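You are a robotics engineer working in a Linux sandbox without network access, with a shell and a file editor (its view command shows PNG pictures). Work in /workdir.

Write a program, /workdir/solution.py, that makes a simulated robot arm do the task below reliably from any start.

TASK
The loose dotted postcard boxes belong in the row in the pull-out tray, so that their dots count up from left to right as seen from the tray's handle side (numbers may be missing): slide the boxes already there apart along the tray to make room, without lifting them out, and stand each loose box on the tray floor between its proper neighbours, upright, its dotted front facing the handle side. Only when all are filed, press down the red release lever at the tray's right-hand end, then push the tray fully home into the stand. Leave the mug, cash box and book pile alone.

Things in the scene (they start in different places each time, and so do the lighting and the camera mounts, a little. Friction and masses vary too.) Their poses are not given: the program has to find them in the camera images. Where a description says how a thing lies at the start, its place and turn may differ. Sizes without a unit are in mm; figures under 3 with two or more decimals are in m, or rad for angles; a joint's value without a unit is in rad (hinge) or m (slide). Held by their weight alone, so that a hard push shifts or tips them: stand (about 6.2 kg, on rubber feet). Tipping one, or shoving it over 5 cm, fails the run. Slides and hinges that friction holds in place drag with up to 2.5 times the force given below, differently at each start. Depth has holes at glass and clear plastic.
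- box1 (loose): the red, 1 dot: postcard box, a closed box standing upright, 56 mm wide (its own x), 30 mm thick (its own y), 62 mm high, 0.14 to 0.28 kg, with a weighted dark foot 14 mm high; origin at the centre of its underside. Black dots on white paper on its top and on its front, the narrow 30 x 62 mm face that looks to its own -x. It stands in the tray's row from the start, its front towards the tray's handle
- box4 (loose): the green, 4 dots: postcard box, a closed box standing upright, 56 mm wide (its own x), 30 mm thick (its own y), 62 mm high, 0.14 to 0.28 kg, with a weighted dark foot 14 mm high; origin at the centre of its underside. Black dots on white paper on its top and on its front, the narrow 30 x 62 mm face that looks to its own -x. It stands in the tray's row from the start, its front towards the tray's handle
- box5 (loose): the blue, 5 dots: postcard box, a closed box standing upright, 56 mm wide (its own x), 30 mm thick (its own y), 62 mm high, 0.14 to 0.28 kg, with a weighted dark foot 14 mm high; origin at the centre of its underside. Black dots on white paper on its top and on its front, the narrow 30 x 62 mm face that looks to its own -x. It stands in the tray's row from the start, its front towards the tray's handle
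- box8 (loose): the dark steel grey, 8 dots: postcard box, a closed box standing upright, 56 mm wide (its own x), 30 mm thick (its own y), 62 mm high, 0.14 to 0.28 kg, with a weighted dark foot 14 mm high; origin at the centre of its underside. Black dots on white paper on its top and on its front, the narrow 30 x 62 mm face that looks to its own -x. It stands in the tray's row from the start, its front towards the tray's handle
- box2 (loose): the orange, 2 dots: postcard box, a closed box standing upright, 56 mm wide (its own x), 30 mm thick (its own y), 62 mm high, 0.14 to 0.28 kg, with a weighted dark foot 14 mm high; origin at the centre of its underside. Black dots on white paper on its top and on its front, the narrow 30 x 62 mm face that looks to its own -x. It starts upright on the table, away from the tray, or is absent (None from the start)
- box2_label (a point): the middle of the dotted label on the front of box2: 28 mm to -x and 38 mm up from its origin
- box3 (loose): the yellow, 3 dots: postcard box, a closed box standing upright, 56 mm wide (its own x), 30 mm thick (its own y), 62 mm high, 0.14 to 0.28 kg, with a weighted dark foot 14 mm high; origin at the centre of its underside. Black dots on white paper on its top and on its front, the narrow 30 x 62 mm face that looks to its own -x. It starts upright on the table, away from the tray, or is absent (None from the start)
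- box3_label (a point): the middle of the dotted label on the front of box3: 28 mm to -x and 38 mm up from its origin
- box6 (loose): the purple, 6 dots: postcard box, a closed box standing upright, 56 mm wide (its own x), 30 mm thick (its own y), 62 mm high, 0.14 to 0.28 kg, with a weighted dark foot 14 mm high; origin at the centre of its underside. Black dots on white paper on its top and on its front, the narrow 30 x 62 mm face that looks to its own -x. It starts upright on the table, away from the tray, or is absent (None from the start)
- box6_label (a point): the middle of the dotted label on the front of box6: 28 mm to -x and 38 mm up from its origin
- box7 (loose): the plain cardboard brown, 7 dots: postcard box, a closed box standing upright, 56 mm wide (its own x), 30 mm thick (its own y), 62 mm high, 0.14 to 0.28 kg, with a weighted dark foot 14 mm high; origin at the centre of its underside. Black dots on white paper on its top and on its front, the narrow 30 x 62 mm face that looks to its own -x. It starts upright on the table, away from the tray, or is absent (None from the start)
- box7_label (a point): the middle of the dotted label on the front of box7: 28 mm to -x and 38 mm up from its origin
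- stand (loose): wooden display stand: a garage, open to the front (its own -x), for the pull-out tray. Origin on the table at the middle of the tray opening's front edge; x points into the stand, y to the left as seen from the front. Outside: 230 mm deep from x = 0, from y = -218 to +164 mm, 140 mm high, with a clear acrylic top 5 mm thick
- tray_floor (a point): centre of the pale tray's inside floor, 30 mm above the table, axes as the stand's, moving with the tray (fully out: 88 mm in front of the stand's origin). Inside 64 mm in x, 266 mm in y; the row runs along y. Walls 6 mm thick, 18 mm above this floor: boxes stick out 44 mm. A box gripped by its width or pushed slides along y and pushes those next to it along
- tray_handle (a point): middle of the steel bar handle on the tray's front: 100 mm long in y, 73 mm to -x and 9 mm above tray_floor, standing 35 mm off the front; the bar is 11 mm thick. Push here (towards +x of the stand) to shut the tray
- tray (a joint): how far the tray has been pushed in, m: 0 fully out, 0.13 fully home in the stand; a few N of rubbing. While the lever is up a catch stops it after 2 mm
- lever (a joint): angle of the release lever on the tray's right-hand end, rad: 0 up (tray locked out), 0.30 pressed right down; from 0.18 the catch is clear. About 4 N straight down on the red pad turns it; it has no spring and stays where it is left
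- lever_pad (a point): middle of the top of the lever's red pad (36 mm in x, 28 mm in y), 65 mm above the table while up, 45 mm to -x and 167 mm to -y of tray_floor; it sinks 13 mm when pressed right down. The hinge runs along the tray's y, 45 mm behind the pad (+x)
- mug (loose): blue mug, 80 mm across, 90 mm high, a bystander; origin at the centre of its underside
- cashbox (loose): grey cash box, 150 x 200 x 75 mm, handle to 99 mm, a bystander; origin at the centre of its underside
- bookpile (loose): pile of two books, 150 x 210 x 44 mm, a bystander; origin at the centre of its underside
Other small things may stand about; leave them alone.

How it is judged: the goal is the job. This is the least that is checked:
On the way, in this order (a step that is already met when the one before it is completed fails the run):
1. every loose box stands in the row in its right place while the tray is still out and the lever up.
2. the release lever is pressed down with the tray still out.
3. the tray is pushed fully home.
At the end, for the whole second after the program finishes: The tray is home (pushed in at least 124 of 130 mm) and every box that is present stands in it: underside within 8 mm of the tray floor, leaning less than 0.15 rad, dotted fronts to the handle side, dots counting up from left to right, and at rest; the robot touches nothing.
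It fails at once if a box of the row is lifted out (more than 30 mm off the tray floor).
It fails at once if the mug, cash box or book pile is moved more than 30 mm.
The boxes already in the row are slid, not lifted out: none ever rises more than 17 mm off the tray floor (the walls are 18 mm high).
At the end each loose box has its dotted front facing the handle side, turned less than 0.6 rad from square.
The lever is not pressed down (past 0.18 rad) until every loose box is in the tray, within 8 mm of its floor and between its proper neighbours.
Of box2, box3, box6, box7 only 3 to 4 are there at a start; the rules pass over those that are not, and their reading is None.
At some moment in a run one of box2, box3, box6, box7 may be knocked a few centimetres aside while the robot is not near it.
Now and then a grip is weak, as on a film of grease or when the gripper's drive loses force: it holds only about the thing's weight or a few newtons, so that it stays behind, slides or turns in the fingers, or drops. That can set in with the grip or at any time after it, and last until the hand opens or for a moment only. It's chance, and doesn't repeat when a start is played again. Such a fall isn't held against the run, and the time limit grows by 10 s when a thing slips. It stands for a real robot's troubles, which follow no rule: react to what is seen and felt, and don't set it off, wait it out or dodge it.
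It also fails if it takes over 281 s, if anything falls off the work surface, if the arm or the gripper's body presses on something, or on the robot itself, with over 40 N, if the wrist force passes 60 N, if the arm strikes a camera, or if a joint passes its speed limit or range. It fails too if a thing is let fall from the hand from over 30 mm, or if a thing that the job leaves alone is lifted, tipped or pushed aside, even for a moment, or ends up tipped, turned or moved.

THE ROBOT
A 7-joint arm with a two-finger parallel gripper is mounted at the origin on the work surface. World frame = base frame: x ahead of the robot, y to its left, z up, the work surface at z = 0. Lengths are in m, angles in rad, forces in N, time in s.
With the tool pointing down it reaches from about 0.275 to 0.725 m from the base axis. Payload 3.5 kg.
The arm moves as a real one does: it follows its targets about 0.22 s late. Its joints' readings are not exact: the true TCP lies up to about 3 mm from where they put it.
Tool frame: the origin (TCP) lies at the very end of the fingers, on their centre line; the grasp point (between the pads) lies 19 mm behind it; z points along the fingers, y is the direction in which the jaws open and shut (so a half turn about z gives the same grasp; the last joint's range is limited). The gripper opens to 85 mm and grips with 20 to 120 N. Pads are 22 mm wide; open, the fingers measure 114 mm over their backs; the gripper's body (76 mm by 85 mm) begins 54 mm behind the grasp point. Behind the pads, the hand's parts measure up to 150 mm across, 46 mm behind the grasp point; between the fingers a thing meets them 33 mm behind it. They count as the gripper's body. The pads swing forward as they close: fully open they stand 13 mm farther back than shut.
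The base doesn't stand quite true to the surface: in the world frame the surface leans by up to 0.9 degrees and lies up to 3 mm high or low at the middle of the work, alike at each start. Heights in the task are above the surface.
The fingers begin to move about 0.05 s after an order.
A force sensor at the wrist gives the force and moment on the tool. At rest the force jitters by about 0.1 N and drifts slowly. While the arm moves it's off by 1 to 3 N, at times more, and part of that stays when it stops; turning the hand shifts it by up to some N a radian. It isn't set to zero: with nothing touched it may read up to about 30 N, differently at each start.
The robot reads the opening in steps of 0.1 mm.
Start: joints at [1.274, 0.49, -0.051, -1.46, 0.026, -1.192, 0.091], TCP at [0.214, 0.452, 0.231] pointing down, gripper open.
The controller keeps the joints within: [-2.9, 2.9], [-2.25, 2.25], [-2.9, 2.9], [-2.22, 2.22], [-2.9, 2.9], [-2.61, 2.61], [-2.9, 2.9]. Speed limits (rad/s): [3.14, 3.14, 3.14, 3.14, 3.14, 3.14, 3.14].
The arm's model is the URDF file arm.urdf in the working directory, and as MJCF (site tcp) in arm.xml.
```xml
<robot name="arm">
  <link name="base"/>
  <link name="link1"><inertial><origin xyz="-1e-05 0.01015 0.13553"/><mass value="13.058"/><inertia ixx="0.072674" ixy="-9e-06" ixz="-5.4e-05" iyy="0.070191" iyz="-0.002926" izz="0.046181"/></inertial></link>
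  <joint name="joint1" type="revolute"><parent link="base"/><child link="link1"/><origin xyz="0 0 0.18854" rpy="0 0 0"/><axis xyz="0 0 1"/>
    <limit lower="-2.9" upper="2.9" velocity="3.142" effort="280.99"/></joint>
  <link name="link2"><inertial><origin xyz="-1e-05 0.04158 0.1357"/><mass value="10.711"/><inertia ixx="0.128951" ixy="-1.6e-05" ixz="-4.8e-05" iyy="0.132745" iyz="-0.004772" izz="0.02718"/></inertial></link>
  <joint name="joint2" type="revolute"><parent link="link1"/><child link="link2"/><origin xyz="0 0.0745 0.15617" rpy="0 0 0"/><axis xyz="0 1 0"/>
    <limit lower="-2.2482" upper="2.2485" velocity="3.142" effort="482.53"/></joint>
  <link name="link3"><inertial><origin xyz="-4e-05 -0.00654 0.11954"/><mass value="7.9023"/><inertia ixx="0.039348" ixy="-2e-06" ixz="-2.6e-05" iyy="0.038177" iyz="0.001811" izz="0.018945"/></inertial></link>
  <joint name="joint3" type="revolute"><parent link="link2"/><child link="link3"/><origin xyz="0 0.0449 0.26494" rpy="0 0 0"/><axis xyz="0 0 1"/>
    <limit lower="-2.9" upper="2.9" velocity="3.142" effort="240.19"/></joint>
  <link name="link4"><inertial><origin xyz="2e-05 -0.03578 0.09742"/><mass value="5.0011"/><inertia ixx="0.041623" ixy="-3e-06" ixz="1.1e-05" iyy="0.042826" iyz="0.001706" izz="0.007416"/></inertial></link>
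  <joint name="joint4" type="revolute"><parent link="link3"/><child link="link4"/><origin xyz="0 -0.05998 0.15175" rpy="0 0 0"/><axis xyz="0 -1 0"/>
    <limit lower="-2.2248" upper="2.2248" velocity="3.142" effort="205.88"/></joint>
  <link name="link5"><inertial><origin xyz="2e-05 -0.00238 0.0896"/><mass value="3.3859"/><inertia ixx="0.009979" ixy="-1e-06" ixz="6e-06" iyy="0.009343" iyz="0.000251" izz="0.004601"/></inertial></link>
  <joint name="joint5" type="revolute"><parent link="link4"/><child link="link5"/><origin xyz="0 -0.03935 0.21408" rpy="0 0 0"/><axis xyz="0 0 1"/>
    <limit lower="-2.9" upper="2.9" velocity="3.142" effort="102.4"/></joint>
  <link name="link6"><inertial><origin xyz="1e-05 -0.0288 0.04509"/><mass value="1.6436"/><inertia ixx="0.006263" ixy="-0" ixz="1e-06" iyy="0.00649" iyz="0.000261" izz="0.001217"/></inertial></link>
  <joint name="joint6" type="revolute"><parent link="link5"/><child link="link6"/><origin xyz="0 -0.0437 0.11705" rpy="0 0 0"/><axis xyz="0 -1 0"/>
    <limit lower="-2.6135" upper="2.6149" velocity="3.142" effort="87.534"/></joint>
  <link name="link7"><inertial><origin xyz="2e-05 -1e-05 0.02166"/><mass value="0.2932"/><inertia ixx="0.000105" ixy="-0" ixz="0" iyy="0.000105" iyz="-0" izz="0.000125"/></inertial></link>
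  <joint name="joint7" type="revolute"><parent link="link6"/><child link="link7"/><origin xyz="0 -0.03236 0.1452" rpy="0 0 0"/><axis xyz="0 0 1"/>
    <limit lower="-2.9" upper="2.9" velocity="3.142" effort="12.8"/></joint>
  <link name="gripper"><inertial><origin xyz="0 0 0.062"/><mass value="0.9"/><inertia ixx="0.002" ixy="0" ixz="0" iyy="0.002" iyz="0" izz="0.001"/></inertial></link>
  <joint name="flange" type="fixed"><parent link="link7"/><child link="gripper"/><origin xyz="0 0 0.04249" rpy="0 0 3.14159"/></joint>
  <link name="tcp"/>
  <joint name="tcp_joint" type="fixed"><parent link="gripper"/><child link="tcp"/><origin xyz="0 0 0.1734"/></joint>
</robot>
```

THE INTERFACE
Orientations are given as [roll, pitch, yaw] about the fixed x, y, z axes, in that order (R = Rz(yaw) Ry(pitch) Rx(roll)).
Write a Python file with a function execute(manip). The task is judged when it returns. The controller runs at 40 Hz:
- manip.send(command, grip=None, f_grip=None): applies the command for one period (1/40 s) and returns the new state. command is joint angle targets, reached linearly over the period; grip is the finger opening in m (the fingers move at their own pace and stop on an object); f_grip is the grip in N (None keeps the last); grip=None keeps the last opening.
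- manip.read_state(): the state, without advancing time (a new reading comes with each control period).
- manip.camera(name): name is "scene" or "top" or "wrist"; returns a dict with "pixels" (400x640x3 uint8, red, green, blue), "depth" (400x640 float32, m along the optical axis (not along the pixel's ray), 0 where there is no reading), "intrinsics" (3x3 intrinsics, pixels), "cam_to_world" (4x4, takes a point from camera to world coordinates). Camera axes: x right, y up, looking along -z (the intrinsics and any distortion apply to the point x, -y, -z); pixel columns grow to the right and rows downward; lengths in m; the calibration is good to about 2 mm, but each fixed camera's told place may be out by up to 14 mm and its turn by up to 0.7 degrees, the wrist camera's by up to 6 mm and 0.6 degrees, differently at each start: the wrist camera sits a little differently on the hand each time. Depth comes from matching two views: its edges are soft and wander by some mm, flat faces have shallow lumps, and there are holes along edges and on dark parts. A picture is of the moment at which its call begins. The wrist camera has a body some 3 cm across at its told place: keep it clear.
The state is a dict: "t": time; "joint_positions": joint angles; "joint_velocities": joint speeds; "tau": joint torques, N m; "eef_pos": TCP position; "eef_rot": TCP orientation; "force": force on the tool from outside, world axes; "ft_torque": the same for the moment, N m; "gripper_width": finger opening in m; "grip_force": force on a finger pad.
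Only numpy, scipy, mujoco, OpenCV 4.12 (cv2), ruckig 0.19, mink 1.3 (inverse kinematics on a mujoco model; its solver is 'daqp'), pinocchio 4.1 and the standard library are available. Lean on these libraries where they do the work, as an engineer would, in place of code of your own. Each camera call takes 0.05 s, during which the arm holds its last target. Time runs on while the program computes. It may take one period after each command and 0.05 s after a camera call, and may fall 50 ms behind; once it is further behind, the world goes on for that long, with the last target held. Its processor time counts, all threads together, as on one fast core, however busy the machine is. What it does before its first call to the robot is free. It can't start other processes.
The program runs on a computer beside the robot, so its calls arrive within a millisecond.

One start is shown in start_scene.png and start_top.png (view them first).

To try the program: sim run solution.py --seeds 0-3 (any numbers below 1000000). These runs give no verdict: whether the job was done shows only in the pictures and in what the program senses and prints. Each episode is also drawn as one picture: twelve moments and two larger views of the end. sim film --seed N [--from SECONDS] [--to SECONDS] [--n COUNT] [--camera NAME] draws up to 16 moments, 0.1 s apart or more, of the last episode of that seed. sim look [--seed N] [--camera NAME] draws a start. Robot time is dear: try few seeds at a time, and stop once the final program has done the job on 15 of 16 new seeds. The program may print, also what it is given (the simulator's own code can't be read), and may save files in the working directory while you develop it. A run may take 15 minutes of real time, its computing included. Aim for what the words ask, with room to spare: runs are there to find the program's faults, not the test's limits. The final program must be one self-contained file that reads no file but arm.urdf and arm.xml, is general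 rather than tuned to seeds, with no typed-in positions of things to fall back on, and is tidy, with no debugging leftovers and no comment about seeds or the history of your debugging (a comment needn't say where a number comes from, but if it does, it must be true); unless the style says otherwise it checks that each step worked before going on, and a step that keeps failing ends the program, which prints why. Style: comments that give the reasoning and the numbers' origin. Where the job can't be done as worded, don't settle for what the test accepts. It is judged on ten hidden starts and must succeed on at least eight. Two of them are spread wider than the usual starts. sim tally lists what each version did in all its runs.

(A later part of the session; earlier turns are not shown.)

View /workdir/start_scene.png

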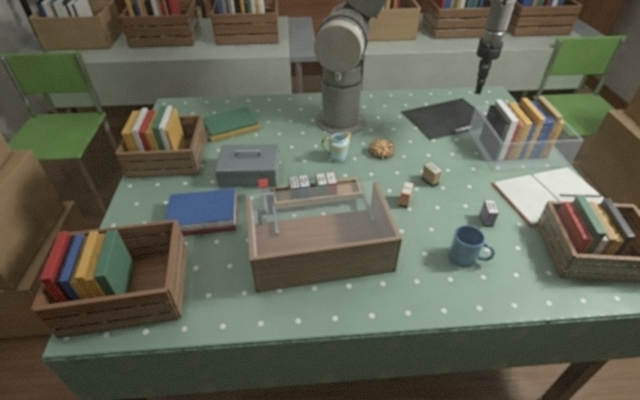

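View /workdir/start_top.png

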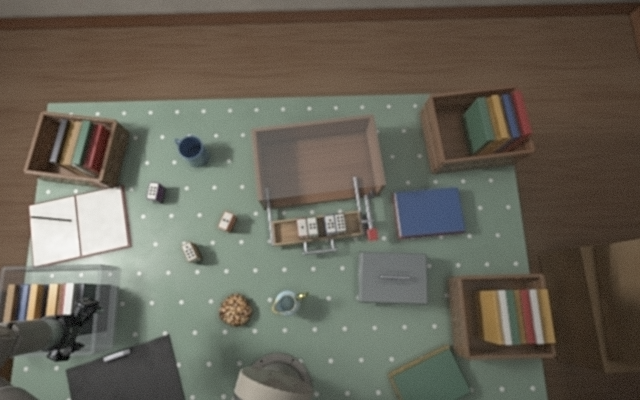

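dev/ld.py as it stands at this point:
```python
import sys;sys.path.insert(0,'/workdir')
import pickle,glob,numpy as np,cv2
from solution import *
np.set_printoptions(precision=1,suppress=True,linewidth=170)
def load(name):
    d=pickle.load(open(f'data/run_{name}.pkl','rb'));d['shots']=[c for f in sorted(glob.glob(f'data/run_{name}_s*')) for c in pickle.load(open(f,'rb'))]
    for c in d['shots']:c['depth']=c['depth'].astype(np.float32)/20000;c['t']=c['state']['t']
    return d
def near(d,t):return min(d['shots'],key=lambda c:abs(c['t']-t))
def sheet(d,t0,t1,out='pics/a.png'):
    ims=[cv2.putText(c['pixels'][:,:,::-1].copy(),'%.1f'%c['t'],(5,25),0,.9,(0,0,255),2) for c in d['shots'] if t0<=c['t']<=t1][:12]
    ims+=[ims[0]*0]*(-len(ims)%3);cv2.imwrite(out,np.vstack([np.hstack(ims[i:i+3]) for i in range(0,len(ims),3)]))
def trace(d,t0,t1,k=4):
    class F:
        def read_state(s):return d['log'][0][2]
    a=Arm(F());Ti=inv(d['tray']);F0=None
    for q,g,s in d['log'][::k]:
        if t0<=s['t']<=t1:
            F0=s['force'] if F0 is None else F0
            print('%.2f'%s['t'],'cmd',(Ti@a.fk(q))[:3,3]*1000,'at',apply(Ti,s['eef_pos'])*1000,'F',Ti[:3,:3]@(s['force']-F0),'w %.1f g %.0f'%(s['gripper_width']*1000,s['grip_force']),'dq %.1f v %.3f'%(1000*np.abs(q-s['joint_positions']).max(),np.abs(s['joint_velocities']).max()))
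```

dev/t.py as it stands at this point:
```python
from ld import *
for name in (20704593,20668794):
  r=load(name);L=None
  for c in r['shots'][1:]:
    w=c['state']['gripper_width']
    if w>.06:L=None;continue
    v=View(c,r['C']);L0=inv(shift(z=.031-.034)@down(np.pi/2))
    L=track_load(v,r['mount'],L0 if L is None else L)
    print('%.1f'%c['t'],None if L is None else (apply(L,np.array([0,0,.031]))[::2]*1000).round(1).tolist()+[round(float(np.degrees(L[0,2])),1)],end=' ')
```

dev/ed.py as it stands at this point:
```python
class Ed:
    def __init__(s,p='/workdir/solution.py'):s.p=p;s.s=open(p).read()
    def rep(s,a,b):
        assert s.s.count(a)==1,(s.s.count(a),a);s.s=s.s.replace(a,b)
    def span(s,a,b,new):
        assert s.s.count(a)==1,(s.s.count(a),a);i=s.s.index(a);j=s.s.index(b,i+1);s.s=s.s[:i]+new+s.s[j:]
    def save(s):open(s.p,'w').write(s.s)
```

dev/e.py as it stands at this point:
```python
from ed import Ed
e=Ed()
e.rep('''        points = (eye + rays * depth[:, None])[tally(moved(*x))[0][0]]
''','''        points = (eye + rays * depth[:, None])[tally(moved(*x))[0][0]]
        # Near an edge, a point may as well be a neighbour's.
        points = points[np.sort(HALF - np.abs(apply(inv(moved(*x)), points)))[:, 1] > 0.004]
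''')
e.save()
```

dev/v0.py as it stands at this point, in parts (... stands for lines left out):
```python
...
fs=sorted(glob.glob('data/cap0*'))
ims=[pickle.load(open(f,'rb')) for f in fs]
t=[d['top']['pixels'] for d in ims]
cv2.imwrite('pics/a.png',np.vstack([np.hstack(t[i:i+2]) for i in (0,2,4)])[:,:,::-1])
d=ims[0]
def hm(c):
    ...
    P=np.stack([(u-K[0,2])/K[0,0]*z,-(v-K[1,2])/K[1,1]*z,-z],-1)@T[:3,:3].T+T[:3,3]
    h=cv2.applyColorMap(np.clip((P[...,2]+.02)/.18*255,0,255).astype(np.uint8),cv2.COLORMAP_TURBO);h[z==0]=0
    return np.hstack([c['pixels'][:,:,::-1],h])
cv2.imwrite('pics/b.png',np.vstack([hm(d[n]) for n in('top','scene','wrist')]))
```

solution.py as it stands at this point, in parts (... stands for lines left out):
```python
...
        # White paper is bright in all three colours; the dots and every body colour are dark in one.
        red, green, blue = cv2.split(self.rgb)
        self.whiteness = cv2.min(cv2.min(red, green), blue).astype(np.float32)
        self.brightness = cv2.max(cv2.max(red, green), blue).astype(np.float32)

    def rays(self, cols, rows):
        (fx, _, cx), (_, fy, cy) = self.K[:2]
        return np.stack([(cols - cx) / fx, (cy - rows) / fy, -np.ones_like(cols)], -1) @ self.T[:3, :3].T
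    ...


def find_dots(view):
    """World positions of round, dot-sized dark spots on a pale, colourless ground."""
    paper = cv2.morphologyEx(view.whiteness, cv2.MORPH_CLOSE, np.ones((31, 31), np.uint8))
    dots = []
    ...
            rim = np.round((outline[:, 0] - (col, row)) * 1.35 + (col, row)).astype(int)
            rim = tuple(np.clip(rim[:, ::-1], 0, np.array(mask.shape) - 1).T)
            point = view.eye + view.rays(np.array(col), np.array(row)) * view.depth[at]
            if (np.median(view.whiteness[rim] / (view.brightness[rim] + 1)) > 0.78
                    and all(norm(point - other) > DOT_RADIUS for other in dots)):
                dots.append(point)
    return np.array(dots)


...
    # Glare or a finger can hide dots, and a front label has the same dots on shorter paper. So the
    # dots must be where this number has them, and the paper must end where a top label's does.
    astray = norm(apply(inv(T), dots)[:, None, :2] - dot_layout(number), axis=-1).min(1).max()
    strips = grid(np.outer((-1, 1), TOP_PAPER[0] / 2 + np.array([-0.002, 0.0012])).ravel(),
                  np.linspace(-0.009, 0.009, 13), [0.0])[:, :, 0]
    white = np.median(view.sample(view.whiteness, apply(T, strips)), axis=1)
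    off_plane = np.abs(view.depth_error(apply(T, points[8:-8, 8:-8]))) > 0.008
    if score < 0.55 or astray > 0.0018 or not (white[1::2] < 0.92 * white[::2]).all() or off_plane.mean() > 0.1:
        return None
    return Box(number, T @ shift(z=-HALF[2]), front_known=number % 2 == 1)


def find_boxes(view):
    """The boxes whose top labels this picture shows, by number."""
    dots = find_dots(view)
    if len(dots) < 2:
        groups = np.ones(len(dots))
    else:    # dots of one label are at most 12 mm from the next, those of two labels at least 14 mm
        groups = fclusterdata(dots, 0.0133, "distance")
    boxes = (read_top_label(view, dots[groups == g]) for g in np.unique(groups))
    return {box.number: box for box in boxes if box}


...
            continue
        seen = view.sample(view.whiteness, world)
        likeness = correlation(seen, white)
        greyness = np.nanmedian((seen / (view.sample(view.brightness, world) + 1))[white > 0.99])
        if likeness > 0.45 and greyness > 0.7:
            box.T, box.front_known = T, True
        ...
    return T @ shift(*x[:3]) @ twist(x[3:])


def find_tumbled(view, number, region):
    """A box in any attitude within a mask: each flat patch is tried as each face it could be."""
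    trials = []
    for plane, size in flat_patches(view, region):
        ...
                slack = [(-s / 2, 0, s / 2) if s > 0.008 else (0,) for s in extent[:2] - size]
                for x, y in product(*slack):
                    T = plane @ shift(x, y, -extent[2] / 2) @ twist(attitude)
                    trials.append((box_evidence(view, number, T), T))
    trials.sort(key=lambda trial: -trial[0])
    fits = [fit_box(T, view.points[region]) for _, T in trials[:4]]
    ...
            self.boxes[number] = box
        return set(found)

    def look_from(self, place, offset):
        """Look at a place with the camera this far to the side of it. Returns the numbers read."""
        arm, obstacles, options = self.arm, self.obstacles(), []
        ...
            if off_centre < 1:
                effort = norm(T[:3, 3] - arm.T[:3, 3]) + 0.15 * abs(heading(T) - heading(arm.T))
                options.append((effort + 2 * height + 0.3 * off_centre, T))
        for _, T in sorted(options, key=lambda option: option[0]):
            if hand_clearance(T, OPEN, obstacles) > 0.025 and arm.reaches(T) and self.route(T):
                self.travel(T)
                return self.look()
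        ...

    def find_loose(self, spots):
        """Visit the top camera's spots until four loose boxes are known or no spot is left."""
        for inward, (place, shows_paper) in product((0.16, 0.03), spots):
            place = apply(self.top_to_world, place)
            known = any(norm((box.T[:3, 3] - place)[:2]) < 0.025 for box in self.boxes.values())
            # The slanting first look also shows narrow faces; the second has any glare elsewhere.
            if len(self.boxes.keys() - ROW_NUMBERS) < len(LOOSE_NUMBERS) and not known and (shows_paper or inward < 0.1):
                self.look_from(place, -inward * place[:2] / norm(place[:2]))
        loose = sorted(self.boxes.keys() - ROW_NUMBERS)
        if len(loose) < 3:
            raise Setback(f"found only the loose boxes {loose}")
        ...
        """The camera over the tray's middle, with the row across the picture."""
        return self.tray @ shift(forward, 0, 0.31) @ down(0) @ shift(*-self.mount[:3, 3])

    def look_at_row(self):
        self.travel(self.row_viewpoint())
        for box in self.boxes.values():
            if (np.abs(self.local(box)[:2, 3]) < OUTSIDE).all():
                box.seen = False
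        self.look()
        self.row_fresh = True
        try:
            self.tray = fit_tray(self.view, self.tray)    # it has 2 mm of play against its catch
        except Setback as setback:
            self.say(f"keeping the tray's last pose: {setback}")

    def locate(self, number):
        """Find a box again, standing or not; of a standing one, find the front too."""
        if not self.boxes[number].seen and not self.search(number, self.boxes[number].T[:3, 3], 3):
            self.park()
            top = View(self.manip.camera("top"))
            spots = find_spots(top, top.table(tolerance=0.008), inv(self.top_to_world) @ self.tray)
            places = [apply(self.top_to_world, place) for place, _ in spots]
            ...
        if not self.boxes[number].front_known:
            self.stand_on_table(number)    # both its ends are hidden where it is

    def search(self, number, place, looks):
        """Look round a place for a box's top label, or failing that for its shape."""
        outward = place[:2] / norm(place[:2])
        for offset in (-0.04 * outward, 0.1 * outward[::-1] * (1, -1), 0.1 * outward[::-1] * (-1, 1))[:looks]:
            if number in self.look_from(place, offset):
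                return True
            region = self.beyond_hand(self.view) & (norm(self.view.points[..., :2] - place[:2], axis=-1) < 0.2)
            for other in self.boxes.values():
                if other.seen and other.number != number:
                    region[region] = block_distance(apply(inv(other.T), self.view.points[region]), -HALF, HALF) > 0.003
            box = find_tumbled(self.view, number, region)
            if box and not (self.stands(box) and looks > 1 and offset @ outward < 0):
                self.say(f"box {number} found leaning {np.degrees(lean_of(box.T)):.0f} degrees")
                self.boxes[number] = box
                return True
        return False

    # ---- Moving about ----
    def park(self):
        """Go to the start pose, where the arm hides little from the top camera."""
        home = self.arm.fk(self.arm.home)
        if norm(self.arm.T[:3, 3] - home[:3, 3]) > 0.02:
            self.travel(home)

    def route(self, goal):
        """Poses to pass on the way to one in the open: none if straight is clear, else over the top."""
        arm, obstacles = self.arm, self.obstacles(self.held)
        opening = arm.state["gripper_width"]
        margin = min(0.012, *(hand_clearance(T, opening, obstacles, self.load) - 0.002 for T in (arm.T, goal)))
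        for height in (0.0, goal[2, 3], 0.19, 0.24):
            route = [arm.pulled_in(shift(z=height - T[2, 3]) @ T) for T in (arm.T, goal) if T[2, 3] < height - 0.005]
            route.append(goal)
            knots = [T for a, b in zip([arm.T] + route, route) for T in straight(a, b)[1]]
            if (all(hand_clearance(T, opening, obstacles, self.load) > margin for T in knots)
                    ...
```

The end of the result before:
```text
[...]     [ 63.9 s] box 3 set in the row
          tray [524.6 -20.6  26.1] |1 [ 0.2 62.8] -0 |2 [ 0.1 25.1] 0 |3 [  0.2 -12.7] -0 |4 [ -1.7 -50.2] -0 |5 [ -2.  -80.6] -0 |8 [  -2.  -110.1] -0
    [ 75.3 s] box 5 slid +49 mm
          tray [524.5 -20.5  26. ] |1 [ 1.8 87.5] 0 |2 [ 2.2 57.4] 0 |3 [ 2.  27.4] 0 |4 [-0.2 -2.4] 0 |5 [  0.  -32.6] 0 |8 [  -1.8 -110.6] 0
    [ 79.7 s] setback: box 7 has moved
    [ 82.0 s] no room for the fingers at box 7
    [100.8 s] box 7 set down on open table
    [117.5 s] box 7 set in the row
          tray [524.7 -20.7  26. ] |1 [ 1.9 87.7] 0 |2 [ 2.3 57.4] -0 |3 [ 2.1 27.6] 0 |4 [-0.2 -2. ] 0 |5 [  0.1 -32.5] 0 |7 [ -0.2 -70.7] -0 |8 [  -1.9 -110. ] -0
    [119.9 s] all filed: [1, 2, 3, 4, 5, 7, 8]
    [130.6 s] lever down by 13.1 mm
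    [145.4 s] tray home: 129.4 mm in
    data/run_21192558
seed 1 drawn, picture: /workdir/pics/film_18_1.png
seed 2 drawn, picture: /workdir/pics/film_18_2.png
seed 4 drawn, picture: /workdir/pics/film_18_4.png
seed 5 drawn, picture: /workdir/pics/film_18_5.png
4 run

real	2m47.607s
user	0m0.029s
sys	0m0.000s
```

```bash
cd /workdir; cat > dev/t.py <<'E'
from ld import *
import solution,inspect
src=inspect.getsource(solution.read_top_label).replace("    if score < 0.55","    print('     n',number,'score %.2f astray %.1f'%(score,astray*1000),white,'off %.2f'%off_plane.mean())\n    if score < 0.55")
exec(src,solution.__dict__)
r=load(21166402);ims=[]
for c in r['shots']:
    if 8.5<c['t']<13.3 or 91<c['t']<97:
        v=View(c,r['C']);print(c['t'],len(find_dots(v)));print(sorted(find_boxes(v)))
        ims.append(c['pixels'][:,:,::-1])
ims=ims[:6];ims+=[ims[0]*0]*(6-len(ims))
cv2.imwrite('pics/a.png',np.vstack([np.hstack(ims[:3]),np.hstack(ims[3:])]))
sheet(load(21192558),77,106,'pics/b.png')
E
python3 dev/t.py
```

View /workdir/pics/a.png

View /workdir/pics/b.png

```text
9.9167 16
     n 2 score 0.96 astray 0.4 [185.7  91.4 186.5 137.7] off 0.00
     n 3 score 0.86 astray 1.2 [182.1 110.6 185.6 170.8] off 0.00
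     n 7 score 0.94 astray 0.7 [196.1 106.3 202.2 154.3] off 0.00
     n 1 score 0.24 astray 2.6 [103.  103.4 189.9  86.7] off 0.50
     n 1 score 0.25 astray 3.0 [ 86.8  88.2 135.7 136.7] off 0.74
[2, 7]
11.3833 13
     n 8 score 0.79 astray 5.3 [206.4 152.2 200.5 109. ] off 0.00
     n 3 score 0.88 astray 0.3 [189.2 115.9 190.2 175.6] off 0.00
     n 1 score 0.30 astray 0.7 [111.1  36.5 141.1 140.7] off 0.66
[]
93.0417 24
     n 8 score 0.95 astray 0.9 [206.1 105.5 212.2  53.7] off 0.00
     n 5 score 0.96 astray 0.4 [206.2  87.5 209.5 149.2] off 0.00
     n 2 score 0.96 astray 0.6 [194.6  92.  194.3 147.6] off 0.00
     n 4 score 0.96 astray 0.4 [199.4  90.1 203.7 159.7] off 0.00
     n 3 score 0.93 astray 0.3 [193.9 118.4 192.5 179.1] off 0.00
     n 1 score 0.97 astray 0.2 [205.8  59.  205.7 110.1] off 0.00
     n 1 score 0.22 astray 1.1 [144.1 145.2 138.8 139.1] off 0.66
[1, 2, 4, 5, 8]
94.9833 20
     n 1 score 0.28 astray 5.5 [173.3  73.5 181.2 170.7] off 0.21
     n 8 score 0.95 astray 0.6 [214.2 102.9 213.7  70.8] off 0.00
     n 5 score 0.97 astray 0.6 [211.5  93.3 216.  140.7] off 0.00
[5, 8]
96.55 13
     n 8 score 0.94 astray 0.6 [208.3 117.1 210.6  70.9] off 0.00
     n 1 score 0.37 astray 3.9 [150.6  57.  151.1 147.1] off 0.76
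[8]
```

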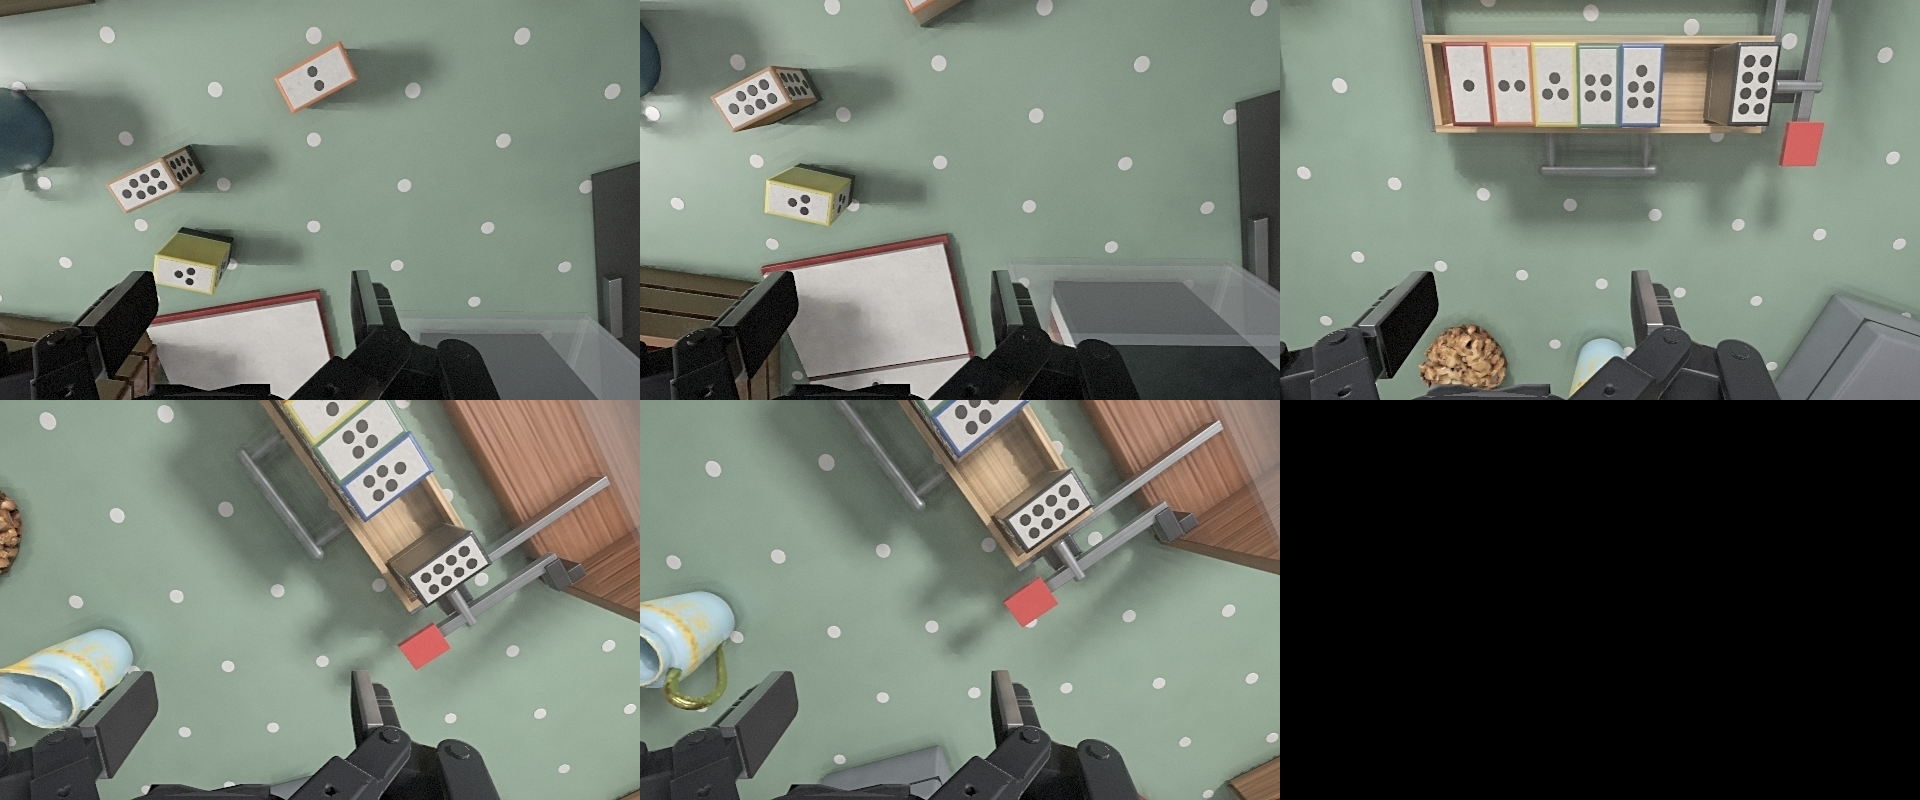

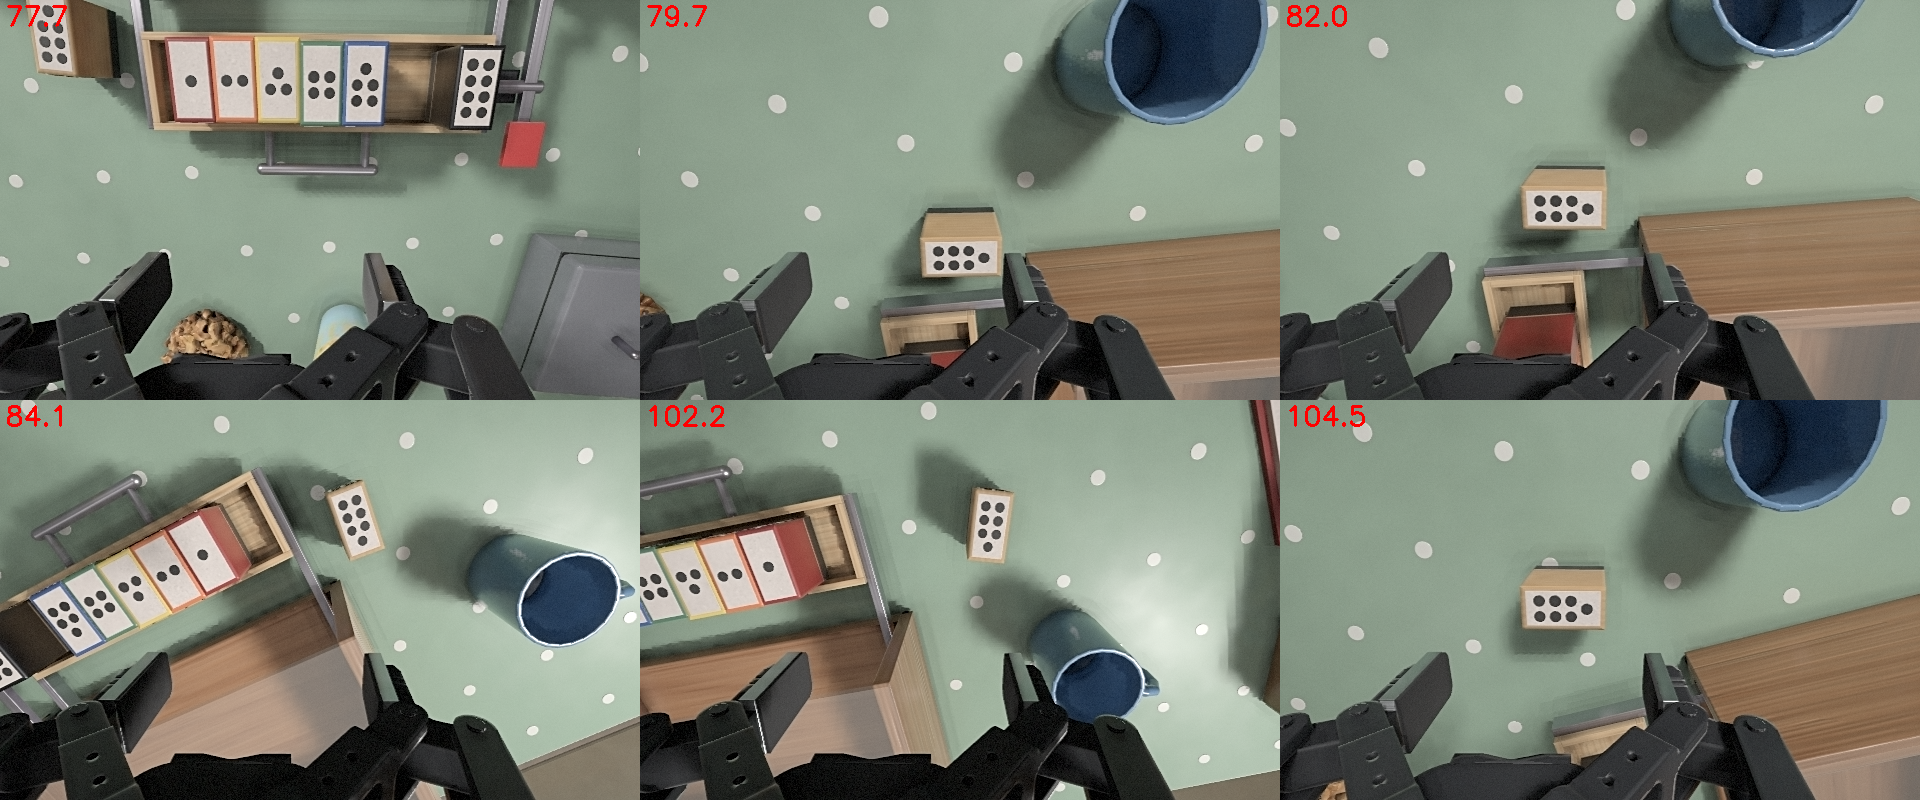

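```bash
cd /workdir; cat > dev/e.py <<'E'
from ed import Ed
e=Ed()
e.rep('''"""World positions of round, dot-sized dark spots on a pale, colourless ground."""''','''"""Position and surface normal of each round, dot-sized dark spot on a pale, colourless ground."""''')
e.rep('''            if (np.median(view.whiteness[rim] / (view.brightness[rim] + 1)) > 0.78
                    and all(norm(point - other) > DOT_RADIUS for other in dots)):
                dots.append(point)
    return np.array(dots)''','''            if np.median(view.greyness[rim]) > 0.78 and all(norm(point - other[:3]) > DOT_RADIUS for other in dots):
                dots.append(np.r_[point, fit_plane(view.points[rim], view.eye)[1]])
    return np.array(dots).reshape(-1, 6)''')
e.rep('''        self.brightness = cv2.max(cv2.max(red, green), blue).astype(np.float32)
''','''        self.brightness = cv2.max(cv2.max(red, green), blue).astype(np.float32)
        self.greyness = self.whiteness / (self.brightness + 1)
''')
e.rep("np.nanmedian((seen / (view.sample(view.brightness, world) + 1))[white > 0.99])","np.nanmedian(view.sample(view.greyness, world)[white > 0.99])")
e.span('    dots = find_dots(view)\n','    return {box.number: box for','''    dots = find_dots(view)
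    # Dots of one label are at most 12 mm from the next; those of the next box are 19 mm away, and
    # those of the front 14 mm and facing another way.
    groups = fclusterdata(dots * np.repeat([1, 0.008], 3), 0.0142, "distance") if len(dots) > 1 else np.ones(len(dots))
    boxes = (read_top_label(view, dots[groups == g, :3]) for g in np.unique(groups))
''')
e.span('    strips = grid(np.outer','    return Box(number, T @ shift(z=-HALF[2])','''    off_plane = np.abs(view.depth_error(apply(T, points[8:-8, 8:-8]))) > 0.008
    if score < 0.55 or astray > 0.0018 or off_plane.mean() > 0.1:
        return None
    for end in (-1, 1):
        # One strip on the paper, the others on the border, which is darker or more colourful.
        along = end * (TOP_PAPER[0] / 2 + np.array([-0.002, 0.0005, 0.001, 0.0015, 0.002]))
        strips = apply(T, grid(along, np.linspace(-0.009, 0.009, 13), [0.0])[:, :, 0])
        pale, grey = (np.median(view.sample(image, strips), axis=1) for image in (view.whiteness, view.greyness))
        if not (grey[0] > 0.75 and pale[0] > 0.45 * np.median(seen)
                and (pale[1:].min() < 0.92 * pale[0] or grey[1:].min() < grey[0] - 0.04)):
            return None
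''')
e.span('    def look_from(','        for _, T in sorted(options, key=lambda option: option[0]):\n            if hand_clearance(T, OPEN','''    def look_from(self, place, offset=None):
        """Look at a place, from over it or with the camera this far to its side. Returns the numbers read."""
        arm, obstacles, options = self.arm, self.obstacles(), []
        for yaw, height in product(np.radians(range(0, 360, 15)), (0.33, 0.39)):
            # The camera looks back towards the fingers, so "over" a place is a little beyond it.
            aside = 0.045 * np.array([np.cos(yaw), np.sin(yaw)]) if offset is None else offset
            T = shift(*(place[:2] + aside), height) @ down(yaw) @ shift(*-self.mount[:3, 3])
            col, row, _ = project(self.K, T @ self.mount, place)
            # The part of the picture above the fingers, less a margin.
            off_centre = max(abs(col - 320) / 230, abs(row - 145) / 90)
            if off_centre < 1:
                effort = norm(T[:3, 3] - arm.T[:3, 3]) + 0.15 * abs(heading(T) - heading(arm.T))
                options.append((effort + 2 * height + 0.3 * off_centre, T))
''')
e.span('        for inward, (place, shows_paper)','        loose = sorted(','''        # The first look is aslant, to show narrow faces too; the second has any glare elsewhere.
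        for aslant, (place, shows_paper) in product((True, False), spots):
            place = apply(self.top_to_world, place)
            known = any(norm((box.T[:3, 3] - place)[:2]) < 0.025 for box in self.boxes.values())
            if len(self.boxes.keys() - ROW_NUMBERS) < len(LOOSE_NUMBERS) and not known and (shows_paper or not aslant):
                self.look_from(place, -0.16 * place[:2] / norm(place[:2]) if aslant else None)
''')
e.span('    def look_at_row(','    def locate(','''    def look_at_row(self):
        """Note where the tray and the boxes in it now are."""
        expected = [n for n, box in self.boxes.items() if (np.abs(self.local(box)[:2, 3]) < OUTSIDE).all()]
        for number in expected:
            self.boxes[number].seen = False
        self.travel(self.row_viewpoint())
        self.look()
        try:
            self.tray = fit_tray(self.view, self.tray)    # it has 2 mm of play against its catch
        except Setback as setback:
            self.say(f"keeping the tray's last pose: {setback}")
        if not all(self.boxes[number].seen for number in expected):
            self.travel(self.row_viewpoint(0.07))         # glare moves with the camera
            self.look()
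        self.row_fresh = True

''')
e.span('    def search(self','    # ---- Moving about','''    def search(self, number, place, looks):
        """Look round a place for a box's top label, or failing that for its shape."""
        across = np.array([-place[1], place[0]]) / norm(place[:2])
        for offset in (None, 0.1 * across, -0.1 * across)[:looks]:
            before = self.view
            if number in self.look_from(place, offset):
                return True
            box = self.see_tumbled(number, place) if self.view is not before else None
            # One that stands has a label to read, from the next side if not from this one.
            if box and not (self.stands(box) and offset is None):
                self.say(f"box {number} found by its shape, leaning {np.degrees(lean_of(box.T)):.0f} degrees")
                self.boxes[number] = box
                return True
        return False

    def see_tumbled(self, number, place):
        """Fit the box to what the last picture shows near a place and nothing else accounts for."""
        view = self.view
        region = self.beyond_hand(view) & (norm(view.points[..., :2] - place[:2], axis=-1) < 0.2)
        solids = [(box.T, -HALF, HALF) for n, box in self.boxes.items() if n != number and box.seen]
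        solids += [(self.tray, (*-OUTSIDE, -FLOOR), (*OUTSIDE, 0.0)), (self.tray, STAND_LOW, STAND_HIGH)]
        for T, low, high in solids:
            region[region] = block_distance(apply(inv(T), view.points[region]), low, high) > 0.004
        solids.append((self.table, (-2, -2, -1), (2, 2, 0.0)))

        def possible(T):
            points = apply(T, grid(*np.outer(HALF - 0.006, (-1, 0, 1))).reshape(-1, 3))
            return all(block_distance(apply(inv(F), points), low, high).min() > 0 for F, low, high in solids)

        return find_tumbled(view, number, region, possible)

''')
e.rep('''def find_tumbled(view, number, region):
    """A box in any attitude within a mask: each flat patch is tried as each face it could be."""''','''def find_tumbled(view, number, region, possible):
    """A box in any possible pose within a mask: each flat patch is tried as each face it could be."""''')
e.rep('''                    trials.append((box_evidence(view, number, T), T))''','''                    if possible(T):
                        trials.append((box_evidence(view, number, T), T))''')
e.save()
E
python3 dev/e.py; cat > dev/t.py <<'E'
from ld import *
import solution,time
for name in (21166402,21199080,21168432,21192558,20668794):
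  r=load(name)
  for c in r['shots'][1:]:
    if c['name']=='wrist' and c['state']['gripper_width']>.08:
        print('%.0f:%s'%(c['t'],''.join(map(str,sorted(find_boxes(View(c,r['C'])))))),end=' ')
  print()
E
python3 dev/t.py
cat >> dev/ld.py <<'E'
def mkjob(r,c):
    class F:
        def read_state(s):return c['state']
        def camera(s,n):return c
    j=Job(F());j.arm.home=np.array(r['log'][0][2]['joint_positions']);j.correction=r['C'];j.tray=r['tray'];j.table=r['table'];j.mount=r['mount'];j.scenery=r['scenery'];j.K=c['intrinsics'];return j
def draw(v,T,im,col=(0,0,255)):
    P=np.array(list(product(*zip(-HALF,HALF))));u,w,_=project(v.K,v.T,apply(T,P))
    for i,k in combinations(range(8),2):
        if (P[i]!=P[k]).sum()==1:cv2.line(im,(int(u[i]),int(w[i])),(int(u[k]),int(w[k])),col if P[i][2]+P[k][2]>-.06 else (255,255,0),1)
def tile(ims,out='pics/a.png',n=3):
    ims=ims+[ims[0]*0]*(-len(ims)%n);cv2.imwrite(out,np.vstack([np.hstack(ims[i:i+n]) for i in range(0,len(ims),n)]))
E
cat > dev/t2.py <<'E'
from ld import *
import time
ims=[]
for name in (21166402,21192558,21199080):
  r=load(name);B={}
  for c in r['shots'][1:]:
    if c['name']=='wrist' and c['state']['gripper_width']>.08 and c['t']<112:
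        j=mkjob(r,c);j.boxes=B;j.look();t0=time.process_time()
        b=j.see_tumbled(3,j.view.eye*[1,1,0]);dt=time.process_time()-t0
        if b:
            print(name,c['t'],'%.2f'%dt,box_evidence(j.view,3,b.T)*1e4,lean_of(b.T));im=c['pixels'][:,:,::-1].copy();draw(j.view,b.T,im);ims.append(im)
tile(ims[:12])
E
python3 dev/t2.py
```

View /workdir/pics/a.png

```text
0:2 3:1458 5:12458 7:1458 8:1458 10:237 11:3 13:3 16: 19:1458 21:12458 23:1458 24:1458 26:237 29:17 32:1458 41:1458 44:2 46:27 60:12458 63:3 66:3 82:123458 84:23458 93:123458 95:58 97:8 100:8 102:8 105:8 108:8 111:8 
0:3 4:1458 6:1458 8:1458 8:1458 11:367 14:367 18:1458 26:1458 29:37 46:13458 48:3458 57:13458 60:13458 68:13458 72:6 89:134568 92:7 94:7 111:1345678 122:1345678 122:1345678 136: 
0:6 3:1458 6:1458 8:1458 8:1458 10:26 12:67 16: 17: 23:267 27:1458 36:1458 38:2 53:12458 56:458 65:12458 68:6 70:6 86:124568 90:7 107:1245678 118:1245678 118:1245678 133: 
0: 3:1458 5:1458 7:1458 8:1458 10:23 12:7 15:27 18:1458 29:1458 32:2 48:12458 51:3 66:123458 69:3458 78:123458 80:7 82:7 84:123457 102:1237 104:7 120:1234578 131:1234578 131:1234578 145: 
0:3 4:1458 6:1458 8:1458 8:1458 11:367 13:37 16: 21:36 27: 31: 33:1458 43:1458 46:3 64:3 66:3 83:3 87:1458 97:1458 100:58 109:1458 111:58 120:1458 123:6 
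21166402 9.9167 0.09 16.45054263211311 0.018092625276158174
21166402 11.3833 0.09 21.693627903995495 0.0309896356408439
21166402 26.1333 0.10 24.053215958303976 0.021351141095775086
21166402 81.8 0.13 7.349059096911415 0.014826986187606203
21166402 84.3583 0.48 6.107634212819194 0.01801912277493431
21192558 10.1083 0.09 8.917200323128325 0.01683945163762008
21192558 11.875 0.14 17.13689917301529 0.02762620068659924
21192558 14.8917 0.13 15.16012207512042 0.02105842464968126
21192558 32.2667 0.15 21.406004614417537 0.016117072912889767
21192558 50.6417 0.12 19.056573059508445 0.01350649379595295
21192558 66.1333 0.18 18.87120028143675 0.008828552864879538
21192558 68.6833 0.52 11.39360272605115 0.01482846712940857
21192558 77.65 0.17 18.7657213131098 0.0035404823909395227
21199080 11.0833 0.08 20.774901134907303 0.008681710995977641
21199080 13.975 0.10 10.347919956834781 0.022645906570482818
21199080 28.925 0.14 14.737662106178144 0.010852906456968167
21199080 45.775 0.14 7.521312290542138 0.0165373526997952
21199080 57.4 0.15 9.735352840797235 0.021200752632085183
21199080 68.175 0.13 6.394308194406627 0.023433605702536914
21199080 89.125 0.13 6.495544050696508 0.016202343048387365
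21199080 111.2 0.11 8.230368884986124 0.015428415603540606
```

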